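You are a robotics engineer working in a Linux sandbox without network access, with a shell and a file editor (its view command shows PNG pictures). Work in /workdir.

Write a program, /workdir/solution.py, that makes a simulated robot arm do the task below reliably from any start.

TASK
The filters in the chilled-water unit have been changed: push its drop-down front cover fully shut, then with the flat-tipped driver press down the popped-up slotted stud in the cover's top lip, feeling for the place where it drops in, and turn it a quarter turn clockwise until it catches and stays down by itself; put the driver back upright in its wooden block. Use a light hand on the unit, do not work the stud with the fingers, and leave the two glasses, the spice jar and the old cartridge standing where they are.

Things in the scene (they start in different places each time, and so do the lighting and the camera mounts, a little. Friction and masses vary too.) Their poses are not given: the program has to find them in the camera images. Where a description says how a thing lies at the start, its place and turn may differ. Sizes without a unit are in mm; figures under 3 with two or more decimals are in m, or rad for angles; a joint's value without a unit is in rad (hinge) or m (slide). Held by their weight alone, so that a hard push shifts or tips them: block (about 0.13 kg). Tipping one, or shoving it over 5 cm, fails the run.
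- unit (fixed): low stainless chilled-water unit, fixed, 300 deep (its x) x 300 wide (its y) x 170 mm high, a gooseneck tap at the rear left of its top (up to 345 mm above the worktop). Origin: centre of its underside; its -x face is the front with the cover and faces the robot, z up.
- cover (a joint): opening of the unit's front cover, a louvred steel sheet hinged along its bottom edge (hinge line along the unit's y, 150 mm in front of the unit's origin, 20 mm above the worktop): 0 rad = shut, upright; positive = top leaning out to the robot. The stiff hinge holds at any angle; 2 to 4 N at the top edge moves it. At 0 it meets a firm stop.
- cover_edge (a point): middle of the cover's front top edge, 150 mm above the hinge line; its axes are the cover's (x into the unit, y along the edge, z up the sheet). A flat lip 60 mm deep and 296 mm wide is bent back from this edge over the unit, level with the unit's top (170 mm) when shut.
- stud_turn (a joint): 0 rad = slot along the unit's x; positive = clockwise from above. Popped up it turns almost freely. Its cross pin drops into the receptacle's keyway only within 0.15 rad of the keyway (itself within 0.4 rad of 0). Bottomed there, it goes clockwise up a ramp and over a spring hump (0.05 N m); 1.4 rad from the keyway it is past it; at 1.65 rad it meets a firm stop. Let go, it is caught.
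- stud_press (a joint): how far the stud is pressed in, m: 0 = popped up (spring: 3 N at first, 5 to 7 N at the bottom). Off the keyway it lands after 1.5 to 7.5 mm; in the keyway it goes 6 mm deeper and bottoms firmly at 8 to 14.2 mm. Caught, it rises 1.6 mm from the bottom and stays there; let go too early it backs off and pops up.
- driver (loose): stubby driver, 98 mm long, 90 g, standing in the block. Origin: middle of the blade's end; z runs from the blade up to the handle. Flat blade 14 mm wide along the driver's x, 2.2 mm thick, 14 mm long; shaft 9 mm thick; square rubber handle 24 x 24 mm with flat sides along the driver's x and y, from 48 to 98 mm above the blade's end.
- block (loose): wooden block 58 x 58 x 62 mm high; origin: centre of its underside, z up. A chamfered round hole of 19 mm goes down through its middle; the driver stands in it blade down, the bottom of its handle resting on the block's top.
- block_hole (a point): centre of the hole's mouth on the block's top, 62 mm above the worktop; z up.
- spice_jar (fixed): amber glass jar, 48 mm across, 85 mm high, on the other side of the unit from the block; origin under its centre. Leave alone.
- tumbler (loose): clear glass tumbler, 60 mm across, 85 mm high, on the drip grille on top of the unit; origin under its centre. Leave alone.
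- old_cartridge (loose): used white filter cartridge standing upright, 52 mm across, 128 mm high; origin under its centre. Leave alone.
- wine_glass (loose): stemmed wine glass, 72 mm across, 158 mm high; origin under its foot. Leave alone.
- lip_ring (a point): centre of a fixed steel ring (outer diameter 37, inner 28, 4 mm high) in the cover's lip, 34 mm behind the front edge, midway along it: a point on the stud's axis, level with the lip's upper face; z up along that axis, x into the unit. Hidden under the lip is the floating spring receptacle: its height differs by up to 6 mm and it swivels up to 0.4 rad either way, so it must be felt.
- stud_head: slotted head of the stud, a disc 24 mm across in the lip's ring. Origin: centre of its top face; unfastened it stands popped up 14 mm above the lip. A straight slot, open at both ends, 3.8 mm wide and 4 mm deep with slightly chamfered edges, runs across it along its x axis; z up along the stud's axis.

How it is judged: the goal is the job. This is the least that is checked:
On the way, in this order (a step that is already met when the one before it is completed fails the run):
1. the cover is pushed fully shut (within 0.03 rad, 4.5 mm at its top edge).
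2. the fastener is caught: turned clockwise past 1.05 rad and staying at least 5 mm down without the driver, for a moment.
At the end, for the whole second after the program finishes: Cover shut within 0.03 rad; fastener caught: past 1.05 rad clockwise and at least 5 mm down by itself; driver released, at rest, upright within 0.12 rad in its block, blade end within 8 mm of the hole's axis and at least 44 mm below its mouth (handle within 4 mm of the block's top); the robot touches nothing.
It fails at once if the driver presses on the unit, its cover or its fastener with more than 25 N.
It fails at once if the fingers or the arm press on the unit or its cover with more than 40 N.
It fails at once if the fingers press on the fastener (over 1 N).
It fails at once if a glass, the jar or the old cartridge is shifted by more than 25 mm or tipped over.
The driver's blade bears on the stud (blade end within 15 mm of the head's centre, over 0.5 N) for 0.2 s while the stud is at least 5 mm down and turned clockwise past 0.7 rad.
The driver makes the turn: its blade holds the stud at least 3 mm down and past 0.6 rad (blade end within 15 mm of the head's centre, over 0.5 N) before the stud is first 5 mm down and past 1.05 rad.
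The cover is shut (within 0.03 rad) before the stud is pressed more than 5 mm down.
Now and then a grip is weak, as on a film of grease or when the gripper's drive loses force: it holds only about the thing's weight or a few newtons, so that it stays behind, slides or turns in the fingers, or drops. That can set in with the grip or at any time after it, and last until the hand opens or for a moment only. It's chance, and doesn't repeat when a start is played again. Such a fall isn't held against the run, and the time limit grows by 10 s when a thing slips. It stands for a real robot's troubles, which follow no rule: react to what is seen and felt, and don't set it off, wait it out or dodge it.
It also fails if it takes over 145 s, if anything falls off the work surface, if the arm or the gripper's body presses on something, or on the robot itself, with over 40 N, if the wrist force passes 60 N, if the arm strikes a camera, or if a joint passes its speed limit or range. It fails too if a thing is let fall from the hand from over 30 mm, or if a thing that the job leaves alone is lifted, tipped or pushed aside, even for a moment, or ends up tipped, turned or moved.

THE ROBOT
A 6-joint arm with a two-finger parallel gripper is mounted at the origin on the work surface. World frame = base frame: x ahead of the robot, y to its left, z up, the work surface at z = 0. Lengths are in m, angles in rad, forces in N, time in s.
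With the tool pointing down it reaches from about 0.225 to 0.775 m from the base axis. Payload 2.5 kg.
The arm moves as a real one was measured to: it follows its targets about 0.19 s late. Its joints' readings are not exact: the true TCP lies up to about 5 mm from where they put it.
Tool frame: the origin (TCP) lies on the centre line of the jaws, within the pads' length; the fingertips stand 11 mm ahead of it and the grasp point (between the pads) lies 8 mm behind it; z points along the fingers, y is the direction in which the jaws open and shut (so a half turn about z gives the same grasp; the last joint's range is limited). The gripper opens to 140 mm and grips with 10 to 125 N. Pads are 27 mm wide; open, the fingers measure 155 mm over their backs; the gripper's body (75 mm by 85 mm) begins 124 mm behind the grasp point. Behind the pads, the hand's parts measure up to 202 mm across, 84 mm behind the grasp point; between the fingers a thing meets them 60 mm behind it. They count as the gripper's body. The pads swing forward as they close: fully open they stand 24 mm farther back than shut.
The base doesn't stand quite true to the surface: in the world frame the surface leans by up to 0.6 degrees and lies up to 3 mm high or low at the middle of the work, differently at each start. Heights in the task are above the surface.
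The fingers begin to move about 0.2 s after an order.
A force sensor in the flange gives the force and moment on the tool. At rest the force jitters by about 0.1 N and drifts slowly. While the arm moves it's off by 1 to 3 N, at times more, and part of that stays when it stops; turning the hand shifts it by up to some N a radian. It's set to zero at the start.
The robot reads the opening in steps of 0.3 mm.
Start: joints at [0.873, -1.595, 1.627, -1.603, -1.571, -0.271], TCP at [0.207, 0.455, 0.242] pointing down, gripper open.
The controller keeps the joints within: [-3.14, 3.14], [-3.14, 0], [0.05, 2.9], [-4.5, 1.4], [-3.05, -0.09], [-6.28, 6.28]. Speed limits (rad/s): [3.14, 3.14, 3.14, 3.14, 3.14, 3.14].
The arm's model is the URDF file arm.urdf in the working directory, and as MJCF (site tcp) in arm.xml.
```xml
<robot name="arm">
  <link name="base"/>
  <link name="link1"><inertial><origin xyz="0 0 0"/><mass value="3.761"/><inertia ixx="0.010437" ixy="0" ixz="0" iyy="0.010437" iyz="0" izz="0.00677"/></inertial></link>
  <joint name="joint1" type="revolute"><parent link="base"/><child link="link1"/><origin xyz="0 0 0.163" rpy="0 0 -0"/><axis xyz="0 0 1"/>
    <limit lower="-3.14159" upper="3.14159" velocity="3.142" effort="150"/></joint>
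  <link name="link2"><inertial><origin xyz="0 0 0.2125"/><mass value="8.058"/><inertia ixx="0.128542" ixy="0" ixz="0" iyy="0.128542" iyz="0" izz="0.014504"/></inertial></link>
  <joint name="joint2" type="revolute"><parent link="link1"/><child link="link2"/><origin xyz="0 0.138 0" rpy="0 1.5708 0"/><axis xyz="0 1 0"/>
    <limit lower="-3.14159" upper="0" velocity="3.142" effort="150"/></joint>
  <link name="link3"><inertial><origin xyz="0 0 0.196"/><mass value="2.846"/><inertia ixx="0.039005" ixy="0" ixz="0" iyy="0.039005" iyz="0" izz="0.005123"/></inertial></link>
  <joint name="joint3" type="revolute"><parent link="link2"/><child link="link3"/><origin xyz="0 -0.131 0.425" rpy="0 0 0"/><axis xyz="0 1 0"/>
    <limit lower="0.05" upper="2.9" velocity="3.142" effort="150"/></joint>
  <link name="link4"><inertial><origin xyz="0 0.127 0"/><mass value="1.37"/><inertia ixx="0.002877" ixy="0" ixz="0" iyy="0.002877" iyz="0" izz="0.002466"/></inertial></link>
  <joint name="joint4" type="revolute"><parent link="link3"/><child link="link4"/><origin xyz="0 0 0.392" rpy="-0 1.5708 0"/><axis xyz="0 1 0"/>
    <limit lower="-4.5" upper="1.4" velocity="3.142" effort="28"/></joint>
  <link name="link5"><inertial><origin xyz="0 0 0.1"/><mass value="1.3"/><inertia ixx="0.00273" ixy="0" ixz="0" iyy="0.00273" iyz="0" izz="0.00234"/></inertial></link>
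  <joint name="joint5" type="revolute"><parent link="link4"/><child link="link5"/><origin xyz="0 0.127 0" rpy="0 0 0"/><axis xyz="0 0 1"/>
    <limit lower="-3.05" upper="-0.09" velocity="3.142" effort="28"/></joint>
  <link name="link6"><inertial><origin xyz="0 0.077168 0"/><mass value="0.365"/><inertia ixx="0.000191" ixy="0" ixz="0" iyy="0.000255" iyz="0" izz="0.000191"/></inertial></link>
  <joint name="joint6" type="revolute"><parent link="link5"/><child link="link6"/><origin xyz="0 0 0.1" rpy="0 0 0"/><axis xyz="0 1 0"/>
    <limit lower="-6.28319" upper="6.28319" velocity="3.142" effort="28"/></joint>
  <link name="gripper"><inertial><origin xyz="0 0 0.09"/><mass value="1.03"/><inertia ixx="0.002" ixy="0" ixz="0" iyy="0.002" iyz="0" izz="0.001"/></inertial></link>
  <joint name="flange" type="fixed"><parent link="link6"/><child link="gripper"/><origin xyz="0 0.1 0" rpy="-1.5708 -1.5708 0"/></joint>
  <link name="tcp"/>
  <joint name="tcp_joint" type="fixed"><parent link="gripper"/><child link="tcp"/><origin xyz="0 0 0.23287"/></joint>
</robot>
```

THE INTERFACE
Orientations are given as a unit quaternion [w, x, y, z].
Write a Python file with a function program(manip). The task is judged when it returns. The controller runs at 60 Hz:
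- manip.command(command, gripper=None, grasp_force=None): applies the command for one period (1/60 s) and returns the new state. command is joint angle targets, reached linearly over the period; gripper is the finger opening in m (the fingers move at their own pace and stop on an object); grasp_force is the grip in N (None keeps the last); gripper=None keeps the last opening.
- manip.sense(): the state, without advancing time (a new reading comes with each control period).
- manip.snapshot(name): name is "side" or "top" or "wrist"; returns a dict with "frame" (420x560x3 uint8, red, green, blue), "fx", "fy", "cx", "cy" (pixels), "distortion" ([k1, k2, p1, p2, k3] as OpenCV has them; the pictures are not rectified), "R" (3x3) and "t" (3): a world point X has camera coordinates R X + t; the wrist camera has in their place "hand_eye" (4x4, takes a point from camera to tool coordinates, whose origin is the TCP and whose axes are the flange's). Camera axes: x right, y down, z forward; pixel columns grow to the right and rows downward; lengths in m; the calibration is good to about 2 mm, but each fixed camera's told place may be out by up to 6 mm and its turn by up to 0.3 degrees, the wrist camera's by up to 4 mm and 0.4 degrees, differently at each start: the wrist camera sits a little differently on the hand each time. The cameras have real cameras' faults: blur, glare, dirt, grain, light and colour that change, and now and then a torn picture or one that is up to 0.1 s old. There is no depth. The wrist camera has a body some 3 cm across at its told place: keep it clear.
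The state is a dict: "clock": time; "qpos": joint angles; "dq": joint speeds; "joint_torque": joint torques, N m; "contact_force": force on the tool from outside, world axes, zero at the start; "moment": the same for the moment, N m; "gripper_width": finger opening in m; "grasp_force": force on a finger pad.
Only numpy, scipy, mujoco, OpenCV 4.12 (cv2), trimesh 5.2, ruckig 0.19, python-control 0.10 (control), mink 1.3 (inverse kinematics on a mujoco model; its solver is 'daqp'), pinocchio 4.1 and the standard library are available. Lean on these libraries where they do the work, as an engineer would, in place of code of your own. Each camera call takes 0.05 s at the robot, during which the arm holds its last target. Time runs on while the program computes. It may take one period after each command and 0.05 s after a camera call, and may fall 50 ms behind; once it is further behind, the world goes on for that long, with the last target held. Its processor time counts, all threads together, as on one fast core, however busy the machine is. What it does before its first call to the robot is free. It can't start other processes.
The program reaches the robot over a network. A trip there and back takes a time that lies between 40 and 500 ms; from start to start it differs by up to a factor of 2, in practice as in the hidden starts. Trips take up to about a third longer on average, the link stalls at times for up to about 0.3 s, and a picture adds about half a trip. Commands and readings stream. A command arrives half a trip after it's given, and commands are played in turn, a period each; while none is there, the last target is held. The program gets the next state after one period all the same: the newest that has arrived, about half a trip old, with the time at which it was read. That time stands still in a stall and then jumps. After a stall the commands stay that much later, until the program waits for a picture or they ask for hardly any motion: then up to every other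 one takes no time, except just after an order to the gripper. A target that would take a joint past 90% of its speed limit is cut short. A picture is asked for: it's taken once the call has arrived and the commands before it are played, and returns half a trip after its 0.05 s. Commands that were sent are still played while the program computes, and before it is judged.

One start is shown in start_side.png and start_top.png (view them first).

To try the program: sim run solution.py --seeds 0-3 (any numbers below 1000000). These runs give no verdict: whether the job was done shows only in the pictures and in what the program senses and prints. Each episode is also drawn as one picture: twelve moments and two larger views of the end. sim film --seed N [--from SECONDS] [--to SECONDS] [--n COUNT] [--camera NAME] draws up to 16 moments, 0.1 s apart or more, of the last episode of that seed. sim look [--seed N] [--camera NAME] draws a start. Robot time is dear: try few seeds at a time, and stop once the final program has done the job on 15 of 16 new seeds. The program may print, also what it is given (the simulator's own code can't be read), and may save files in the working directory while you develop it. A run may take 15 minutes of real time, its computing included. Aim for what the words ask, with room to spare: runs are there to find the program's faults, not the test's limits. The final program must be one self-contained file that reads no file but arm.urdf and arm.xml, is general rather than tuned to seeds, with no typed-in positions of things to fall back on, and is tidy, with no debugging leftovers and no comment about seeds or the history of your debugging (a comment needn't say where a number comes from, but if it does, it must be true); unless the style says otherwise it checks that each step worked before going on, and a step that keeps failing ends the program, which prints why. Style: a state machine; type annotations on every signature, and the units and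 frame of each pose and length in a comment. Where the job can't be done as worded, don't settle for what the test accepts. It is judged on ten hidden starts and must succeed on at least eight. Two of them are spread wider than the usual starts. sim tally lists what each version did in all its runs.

View /workdir/start_side.png

View /workdir/start_top.png

```bash
cd /workdir; ls -la; cat arm.xml; sim --help; nproc; python -V
```

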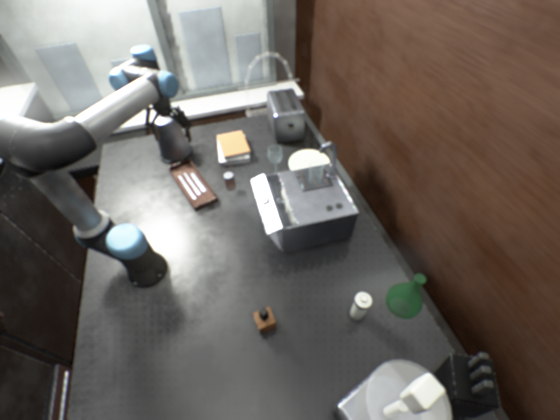

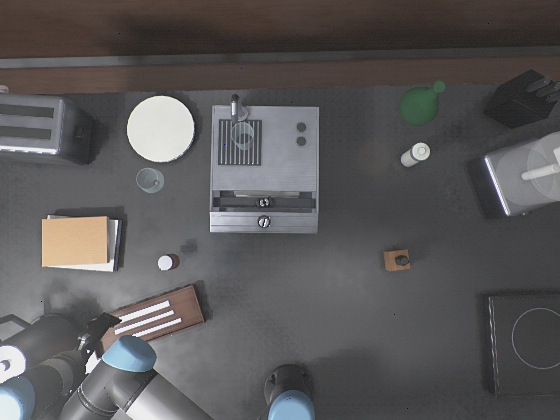

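```text
total 588
drwxr-xr-x  3 agent agent   4096 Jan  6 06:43 .
drwxr-xr-x 23 root  root    4096 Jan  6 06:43 ..
-rw-r--r--  1 agent agent   2854 Jan  1  1970 arm.urdf
-rw-r--r--  1 agent agent   1910 Jan  1  1970 arm.xml
drwxr-xr-x  2 agent agent   4096 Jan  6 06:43 pics
-rw-r--r--  1 agent agent 265515 Jan  1  1970 start_side.png
-rw-r--r--  1 agent agent 315082 Jan  1  1970 start_top.png
<mujoco model="arm">
  <compiler angle="radian" eulerseq="XYZ"/>
  <worldbody>
    <body name="link1" pos="0 0 0.163" euler="0 0 -0">
      <joint name="joint1" axis="0 0 1" range="-3.14159 3.14159" armature="2.92"/>
      <inertial pos="0 0 0" mass="3.761" fullinertia="0.010437 0.010437 0.00677 0 0 0"/>
      <body name="link2" pos="0 0.138 0" euler="0 1.5708 0">
        <joint name="joint2" axis="0 1 0" range="-3.14159 0" armature="2.93"/>
        <inertial pos="0 0 0.2125" mass="8.058" fullinertia="0.128542 0.128542 0.014504 0 0 0"/>
        <body name="link3" pos="0 -0.131 0.425" euler="0 0 0">
          <joint name="joint3" axis="0 1 0" range="0.05 2.9" armature="2.59"/>
          <inertial pos="0 0 0.196" mass="2.846" fullinertia="0.039005 0.039005 0.005123 0 0 0"/>
          <body name="link4" pos="0 0 0.392" euler="-0 1.5708 0">
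            <joint name="joint4" axis="0 1 0" range="-4.5 1.4" armature="0.304"/>
            <inertial pos="0 0.127 0" mass="1.37" fullinertia="0.002877 0.002877 0.002466 0 0 0"/>
            <body name="link5" pos="0 0.127 0" euler="0 0 0">
              <joint name="joint5" axis="0 0 1" range="-3.05 -0.09" armature="0.299"/>
              <inertial pos="0 0 0.1" mass="1.3" fullinertia="0.00273 0.00273 0.00234 0 0 0"/>
              <body name="link6" pos="0 0 0.1" euler="0 0 0">
                <joint name="joint6" axis="0 1 0" range="-6.28319 6.28319" armature="0.292"/>
                <inertial pos="0 0.077168 0" mass="0.365" fullinertia="0.000191 0.000255 0.000191 0 0 0"/>
                <body name="gripper" pos="0 0.1 0" euler="-1.5708 -1.5708 0">
                  <inertial pos="0 0 0.090" mass="1.03" diaginertia="0.002 0.002 0.001"/>
                  <site name="tcp" pos="0 0 0.23287"/>
                </body>
              </body>
            </body>
          </body>
        </body>
      </body>
    </body>
  </worldbody>
</mujoco>usage: sim [-h] {run,look,film,tally} ...

positional arguments:
  {run,look,film,tally}

options:
  -h, --help            show this help message and exit
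4
Python 3.13.15
```

```bash
cd /workdir; for c in run look film tally; do sim $c --help; done; ls pics; sim tally; python -c "import matplotlib; print(matplotlib.__version__)"; pip list 2>/dev/null
```

```bash
cd /workdir; for s in 0 1 2 3 4 5; do sim look --seed $s --camera top; done; sim look --seed 0 --camera wrist; ls pics
```

```text
usage: sim run [-h] [--seeds SEEDS] [--film] program

positional arguments:
  program

options:
  -h, --help     show this help message and exit
  --seeds SEEDS
  --film
usage: sim look [-h] [--seed SEED] [--camera CAMERA]

options:
  -h, --help       show this help message and exit
  --seed SEED
  --camera CAMERA
usage: sim film [-h] [--seed SEED] [--from START] [--to STOP] [--n N]
                [--camera CAMERA]

options:
  -h, --help       show this help message and exit
  --seed SEED
  --from START
  --to STOP
  --n N
  --camera CAMERA
usage: sim tally [-h] [program]

positional arguments:
  program

options:
  -h, --help  show this help message and exit
no runs yet
3.11.2
```

```text
picture: /workdir/pics/look_1.png
picture: /workdir/pics/look_2.png
picture: /workdir/pics/look_3.png
picture: /workdir/pics/look_4.png
picture: /workdir/pics/look_5.png
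picture: /workdir/pics/look_6.png
picture: /workdir/pics/look_7.png
look_1.png
look_2.png
look_3.png
look_4.png
look_5.png
look_6.png
look_7.png
```

```bash
cd /workdir; python -c "
import cv2,numpy as np
ims=[cv2.imread(f'pics/look_{i}.png') for i in range(1,7)]
print([i.shape for i in ims])
cv2.imwrite('/tmp/m.png',np.vstack([np.hstack(ims[:3]),np.hstack(ims[3:])]))"
```

View /tmp/m.png

View /workdir/pics/look_7.png

```text
[(420, 560, 3), (420, 560, 3), (420, 560, 3), (420, 560, 3), (420, 560, 3), (420, 560, 3)]
```

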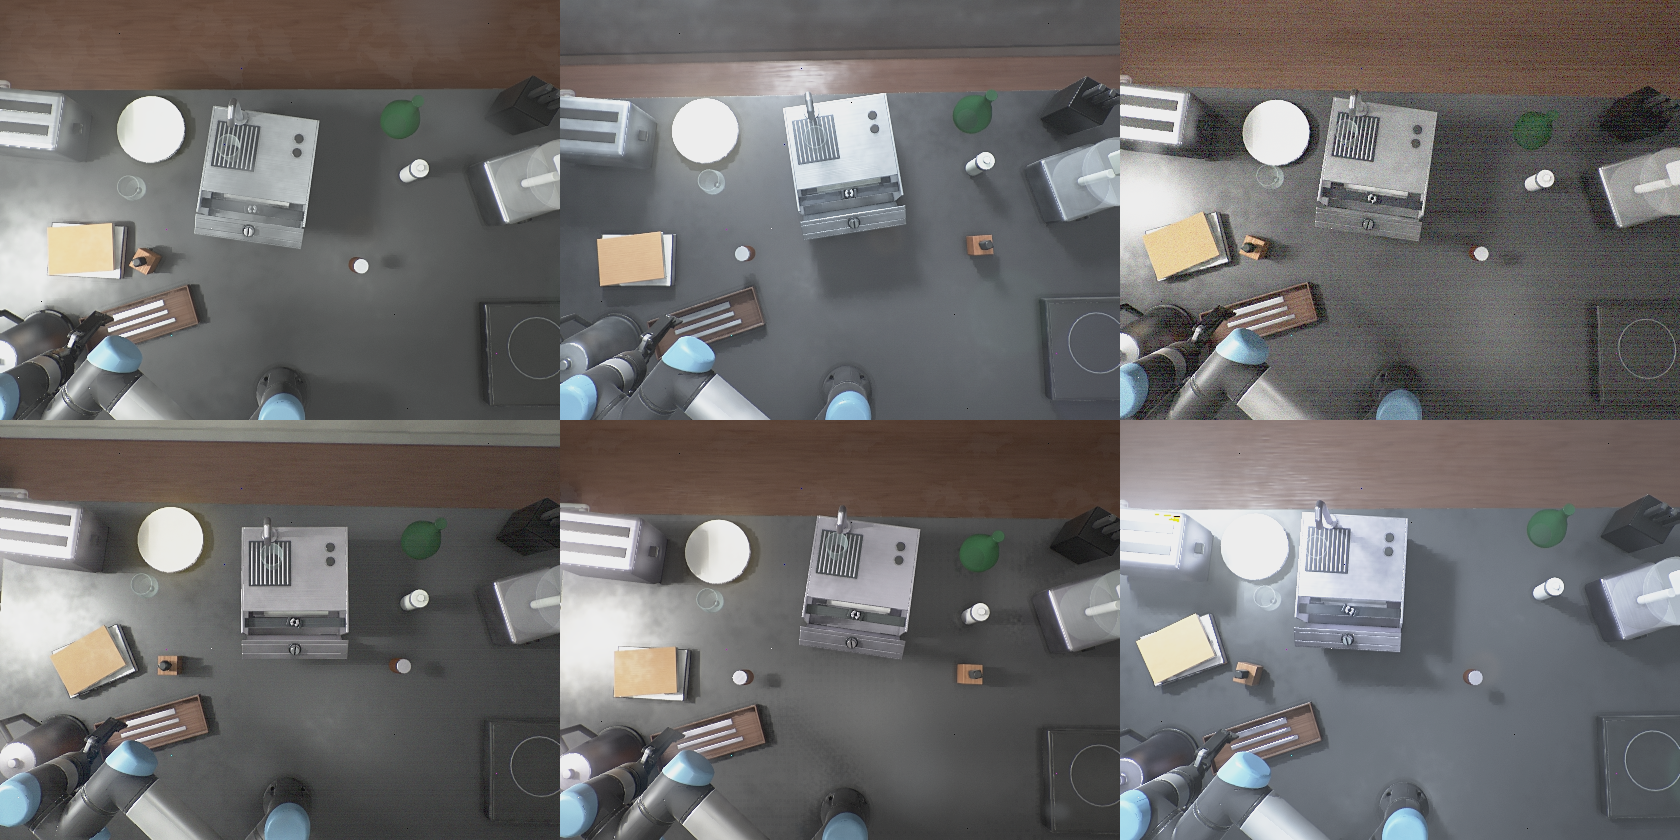

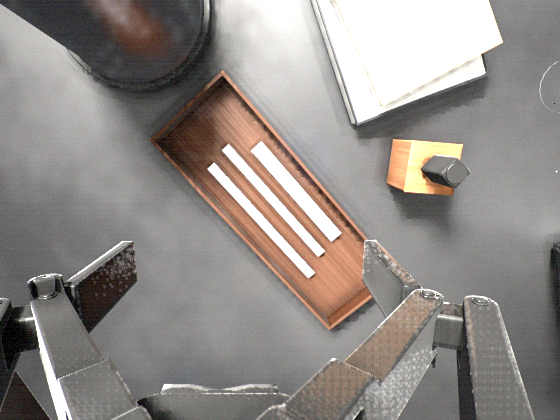

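```bash
mkdir -p /workdir/dev /workdir/data; cd /workdir; cat > dev/p0.py <<'E'
import pickle, numpy as np, time
def program(manip):
    s=manip.sense(); print(s)
    out={}
    for n in ("side","top","wrist"):
        out[n]=manip.snapshot(n); print(n,{k:v for k,v in out[n].items() if k!='frame'}, manip.sense()['clock'])
    out['s']=s
    pickle.dump(out,open('data/p0.pkl','wb'))
    q=np.array(s['qpos'])
    for w in (0.0,):
        for i in range(130):
            s=manip.command(q,gripper=w,grasp_force=20)
            if i%6==0: print(round(s['clock'],3),s['gripper_width'],s['grasp_force'],np.round(s['contact_force'],2),np.round(s['moment'],3))
    out['closed']=manip.snapshot('wrist')
    pickle.dump(out,open('data/p0.pkl','wb'))
E
sim run dev/p0.py --seeds 0; ls data pics
```

```text
seed 0: ran (5.53 s)
  peaks (forces smoothed over 0.04 s; joint_speed as a share of its limit): {'wrist_N': 0.31, 'joint_speed': 0.0}
  printed:
    {'clock': 0.0, 'qpos': array([ 0.8727  , -1.5945  ,  1.6272  , -1.6035  , -1.5708  , -0.271308]), 'dq': array([ 0.00144489, -0.00093097, -0.0021495 , -0.00175275, -0.00172079,
            0.00034953]), 'joint_torque': array([-1.38370729e-02, -2.27034911e+01, -2.37019465e+01, -2.64156740e+00,
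           -1.03090090e-02,  2.75427529e-03]), 'contact_force': array([0., 0., 0.]), 'moment': array([-7.35987866e-05, -1.03555844e-03,  6.26420070e-04]), 'grasp_force': 0.0, 'gripper_width': 0.13999499999999998}
    side {'fx': 292.25, 'fy': 292.25, 'cx': 282.75, 'cy': 216.0, 'distortion': array([-0.0299,  0.    ,  0.    ,  0.    ,  0.    ]), 'R': array([[ 0.96145932, -0.27493387,  0.00270979],
           [-0.20630991, -0.72792224, -0.65388488],
           [ 0.18174761,  0.62812465, -0.7565892 ]]), 't': array([-0.52912532,  0.20276814,  1.13150556])} 0.3333
    top {'fx': 401.74166666666673, 'fy': 401.74166666666673, 'cx': 279.5, 'cy': 209.5, 'distortion': array([-0.,  0.,  0.,  0.,  0.]), 'R': array([[-0.00735064, -0.99996703, -0.00344986],
           [-0.99665839,  0.0076069 , -0.0813277 ],
           [ 0.08135126,  0.00284052, -0.99668145]]), 't': array([0.00899207, 0.55975347, 1.22634849])} 0.825
    wrist {'fx': 343.84, 'fy': 342.88625, 'cx': 272.96375, 'cy': 211.69625, 'distortion': array([-0.05149,  0.05464, -0.00058,  0.00043, -0.01781]), 'hand_eye': array([[ 1.15807894e-03, -9.75317382e-01, -2.20804581e-01,
             7.26162492e-02],
           [ 9.99998974e-01,  9.43226475e-04,  1.07847659e-03,
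             1.57888447e-02],
           [-8.43588238e-04, -2.20805604e-01,  9.75317473e-01,
            -2.12641292e-01],
           [ 0.00000000e+00,  0.00000000e+00,  0.00000000e+00,
             1.00000000e+00]])} 1.3583
    1.375 0.13999499999999998 0.0 [ 0.28 -0.17  0.06] [-0.026 -0.015  0.006]
    1.475 0.13999499999999998 0.0 [-0.06 -0.15 -0.17] [-0.007 -0.009  0.01 ]
    1.558 0.13999499999999998 0.0 [-0.05 -0.2  -0.19] [-0.012 -0.017 -0.002]
    1.642 0.13999499999999998 0.0 [ 0.25 -0.29  0.11] [-0.013 -0.011 -0.003]
    1.758 0.13999499999999998 0.0 [ 0.24 -0.35  0.02] [ 0.006  0.002 -0.008]
    1.842 0.13999499999999998 0.0 [-0.04 -0.03  0.05] [-0.004 -0.002  0.004]
    1.942 0.11773 0.0 [ 0.4   0.16 -0.46] [-0.001 -0.009 -0.01 ]
    2.042 0.09272 0.0 [ 0.18 -0.08 -0.33] [ 0.016 -0.007 -0.004]
    2.167 0.061305 0.0 [ 0.14  0.06 -0.23] [ 0.014 -0.011 -0.012]
    2.283 0.03233 0.0 [ 0.1  -0.19 -0.15] [ 0.002 -0.009 -0.001]
    2.383 0.00732 0.0 [ 0.3   0.06 -0.2 ] [-0.006 -0.001 -0.001]
    2.442 0.000305 0.0 [ 0.13  0.14 -0.11] [ 0.    -0.011 -0.02 ]
    2.567 0.0 0.0 [ 0.33 -0.09 -0.06] [-0.002 -0.007 -0.015]
    2.675 0.0 0.0 [ 0.27  0.16 -0.17] [ 0.004 -0.008 -0.01 ]
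    2.758 0.0 0.0 [ 0.22  0.14 -0.21] [ 0.013 -0.004 -0.011]
    2.867 0.0 0.0 [ 0.05  0.01 -0.02] [ 0.008 -0.011 -0.007]
    2.942 0.0 0.0 [ 0.56  0.11 -0.1 ] [ 0.015 -0.009 -0.007]
    3.05 0.0 0.0 [ 0.42  0.   -0.2 ] [ 0.012 -0.011 -0.012]
    3.142 0.0 0.0 [ 0.47  0.05 -0.08] [ 0.    -0.03   0.009]
    3.267 0.0 0.0 [ 0.49  0.2  -0.07] [-0.003 -0.023 -0.003]
    3.367 0.0 0.0 [ 0.22 -0.2   0.1 ] [-0.003 -0.013 -0.009]
    3.425 0.0 0.0 [ 0.47 -0.05 -0.21] [-0.004 -0.016 -0.009]
seed 0 drawn, picture: /workdir/pics/film_1_0.png
1 run
data:
p0.pkl

pics:
film_1_0.png
look_1.png
look_2.png
look_3.png
look_4.png
look_5.png
look_6.png
look_7.png
```

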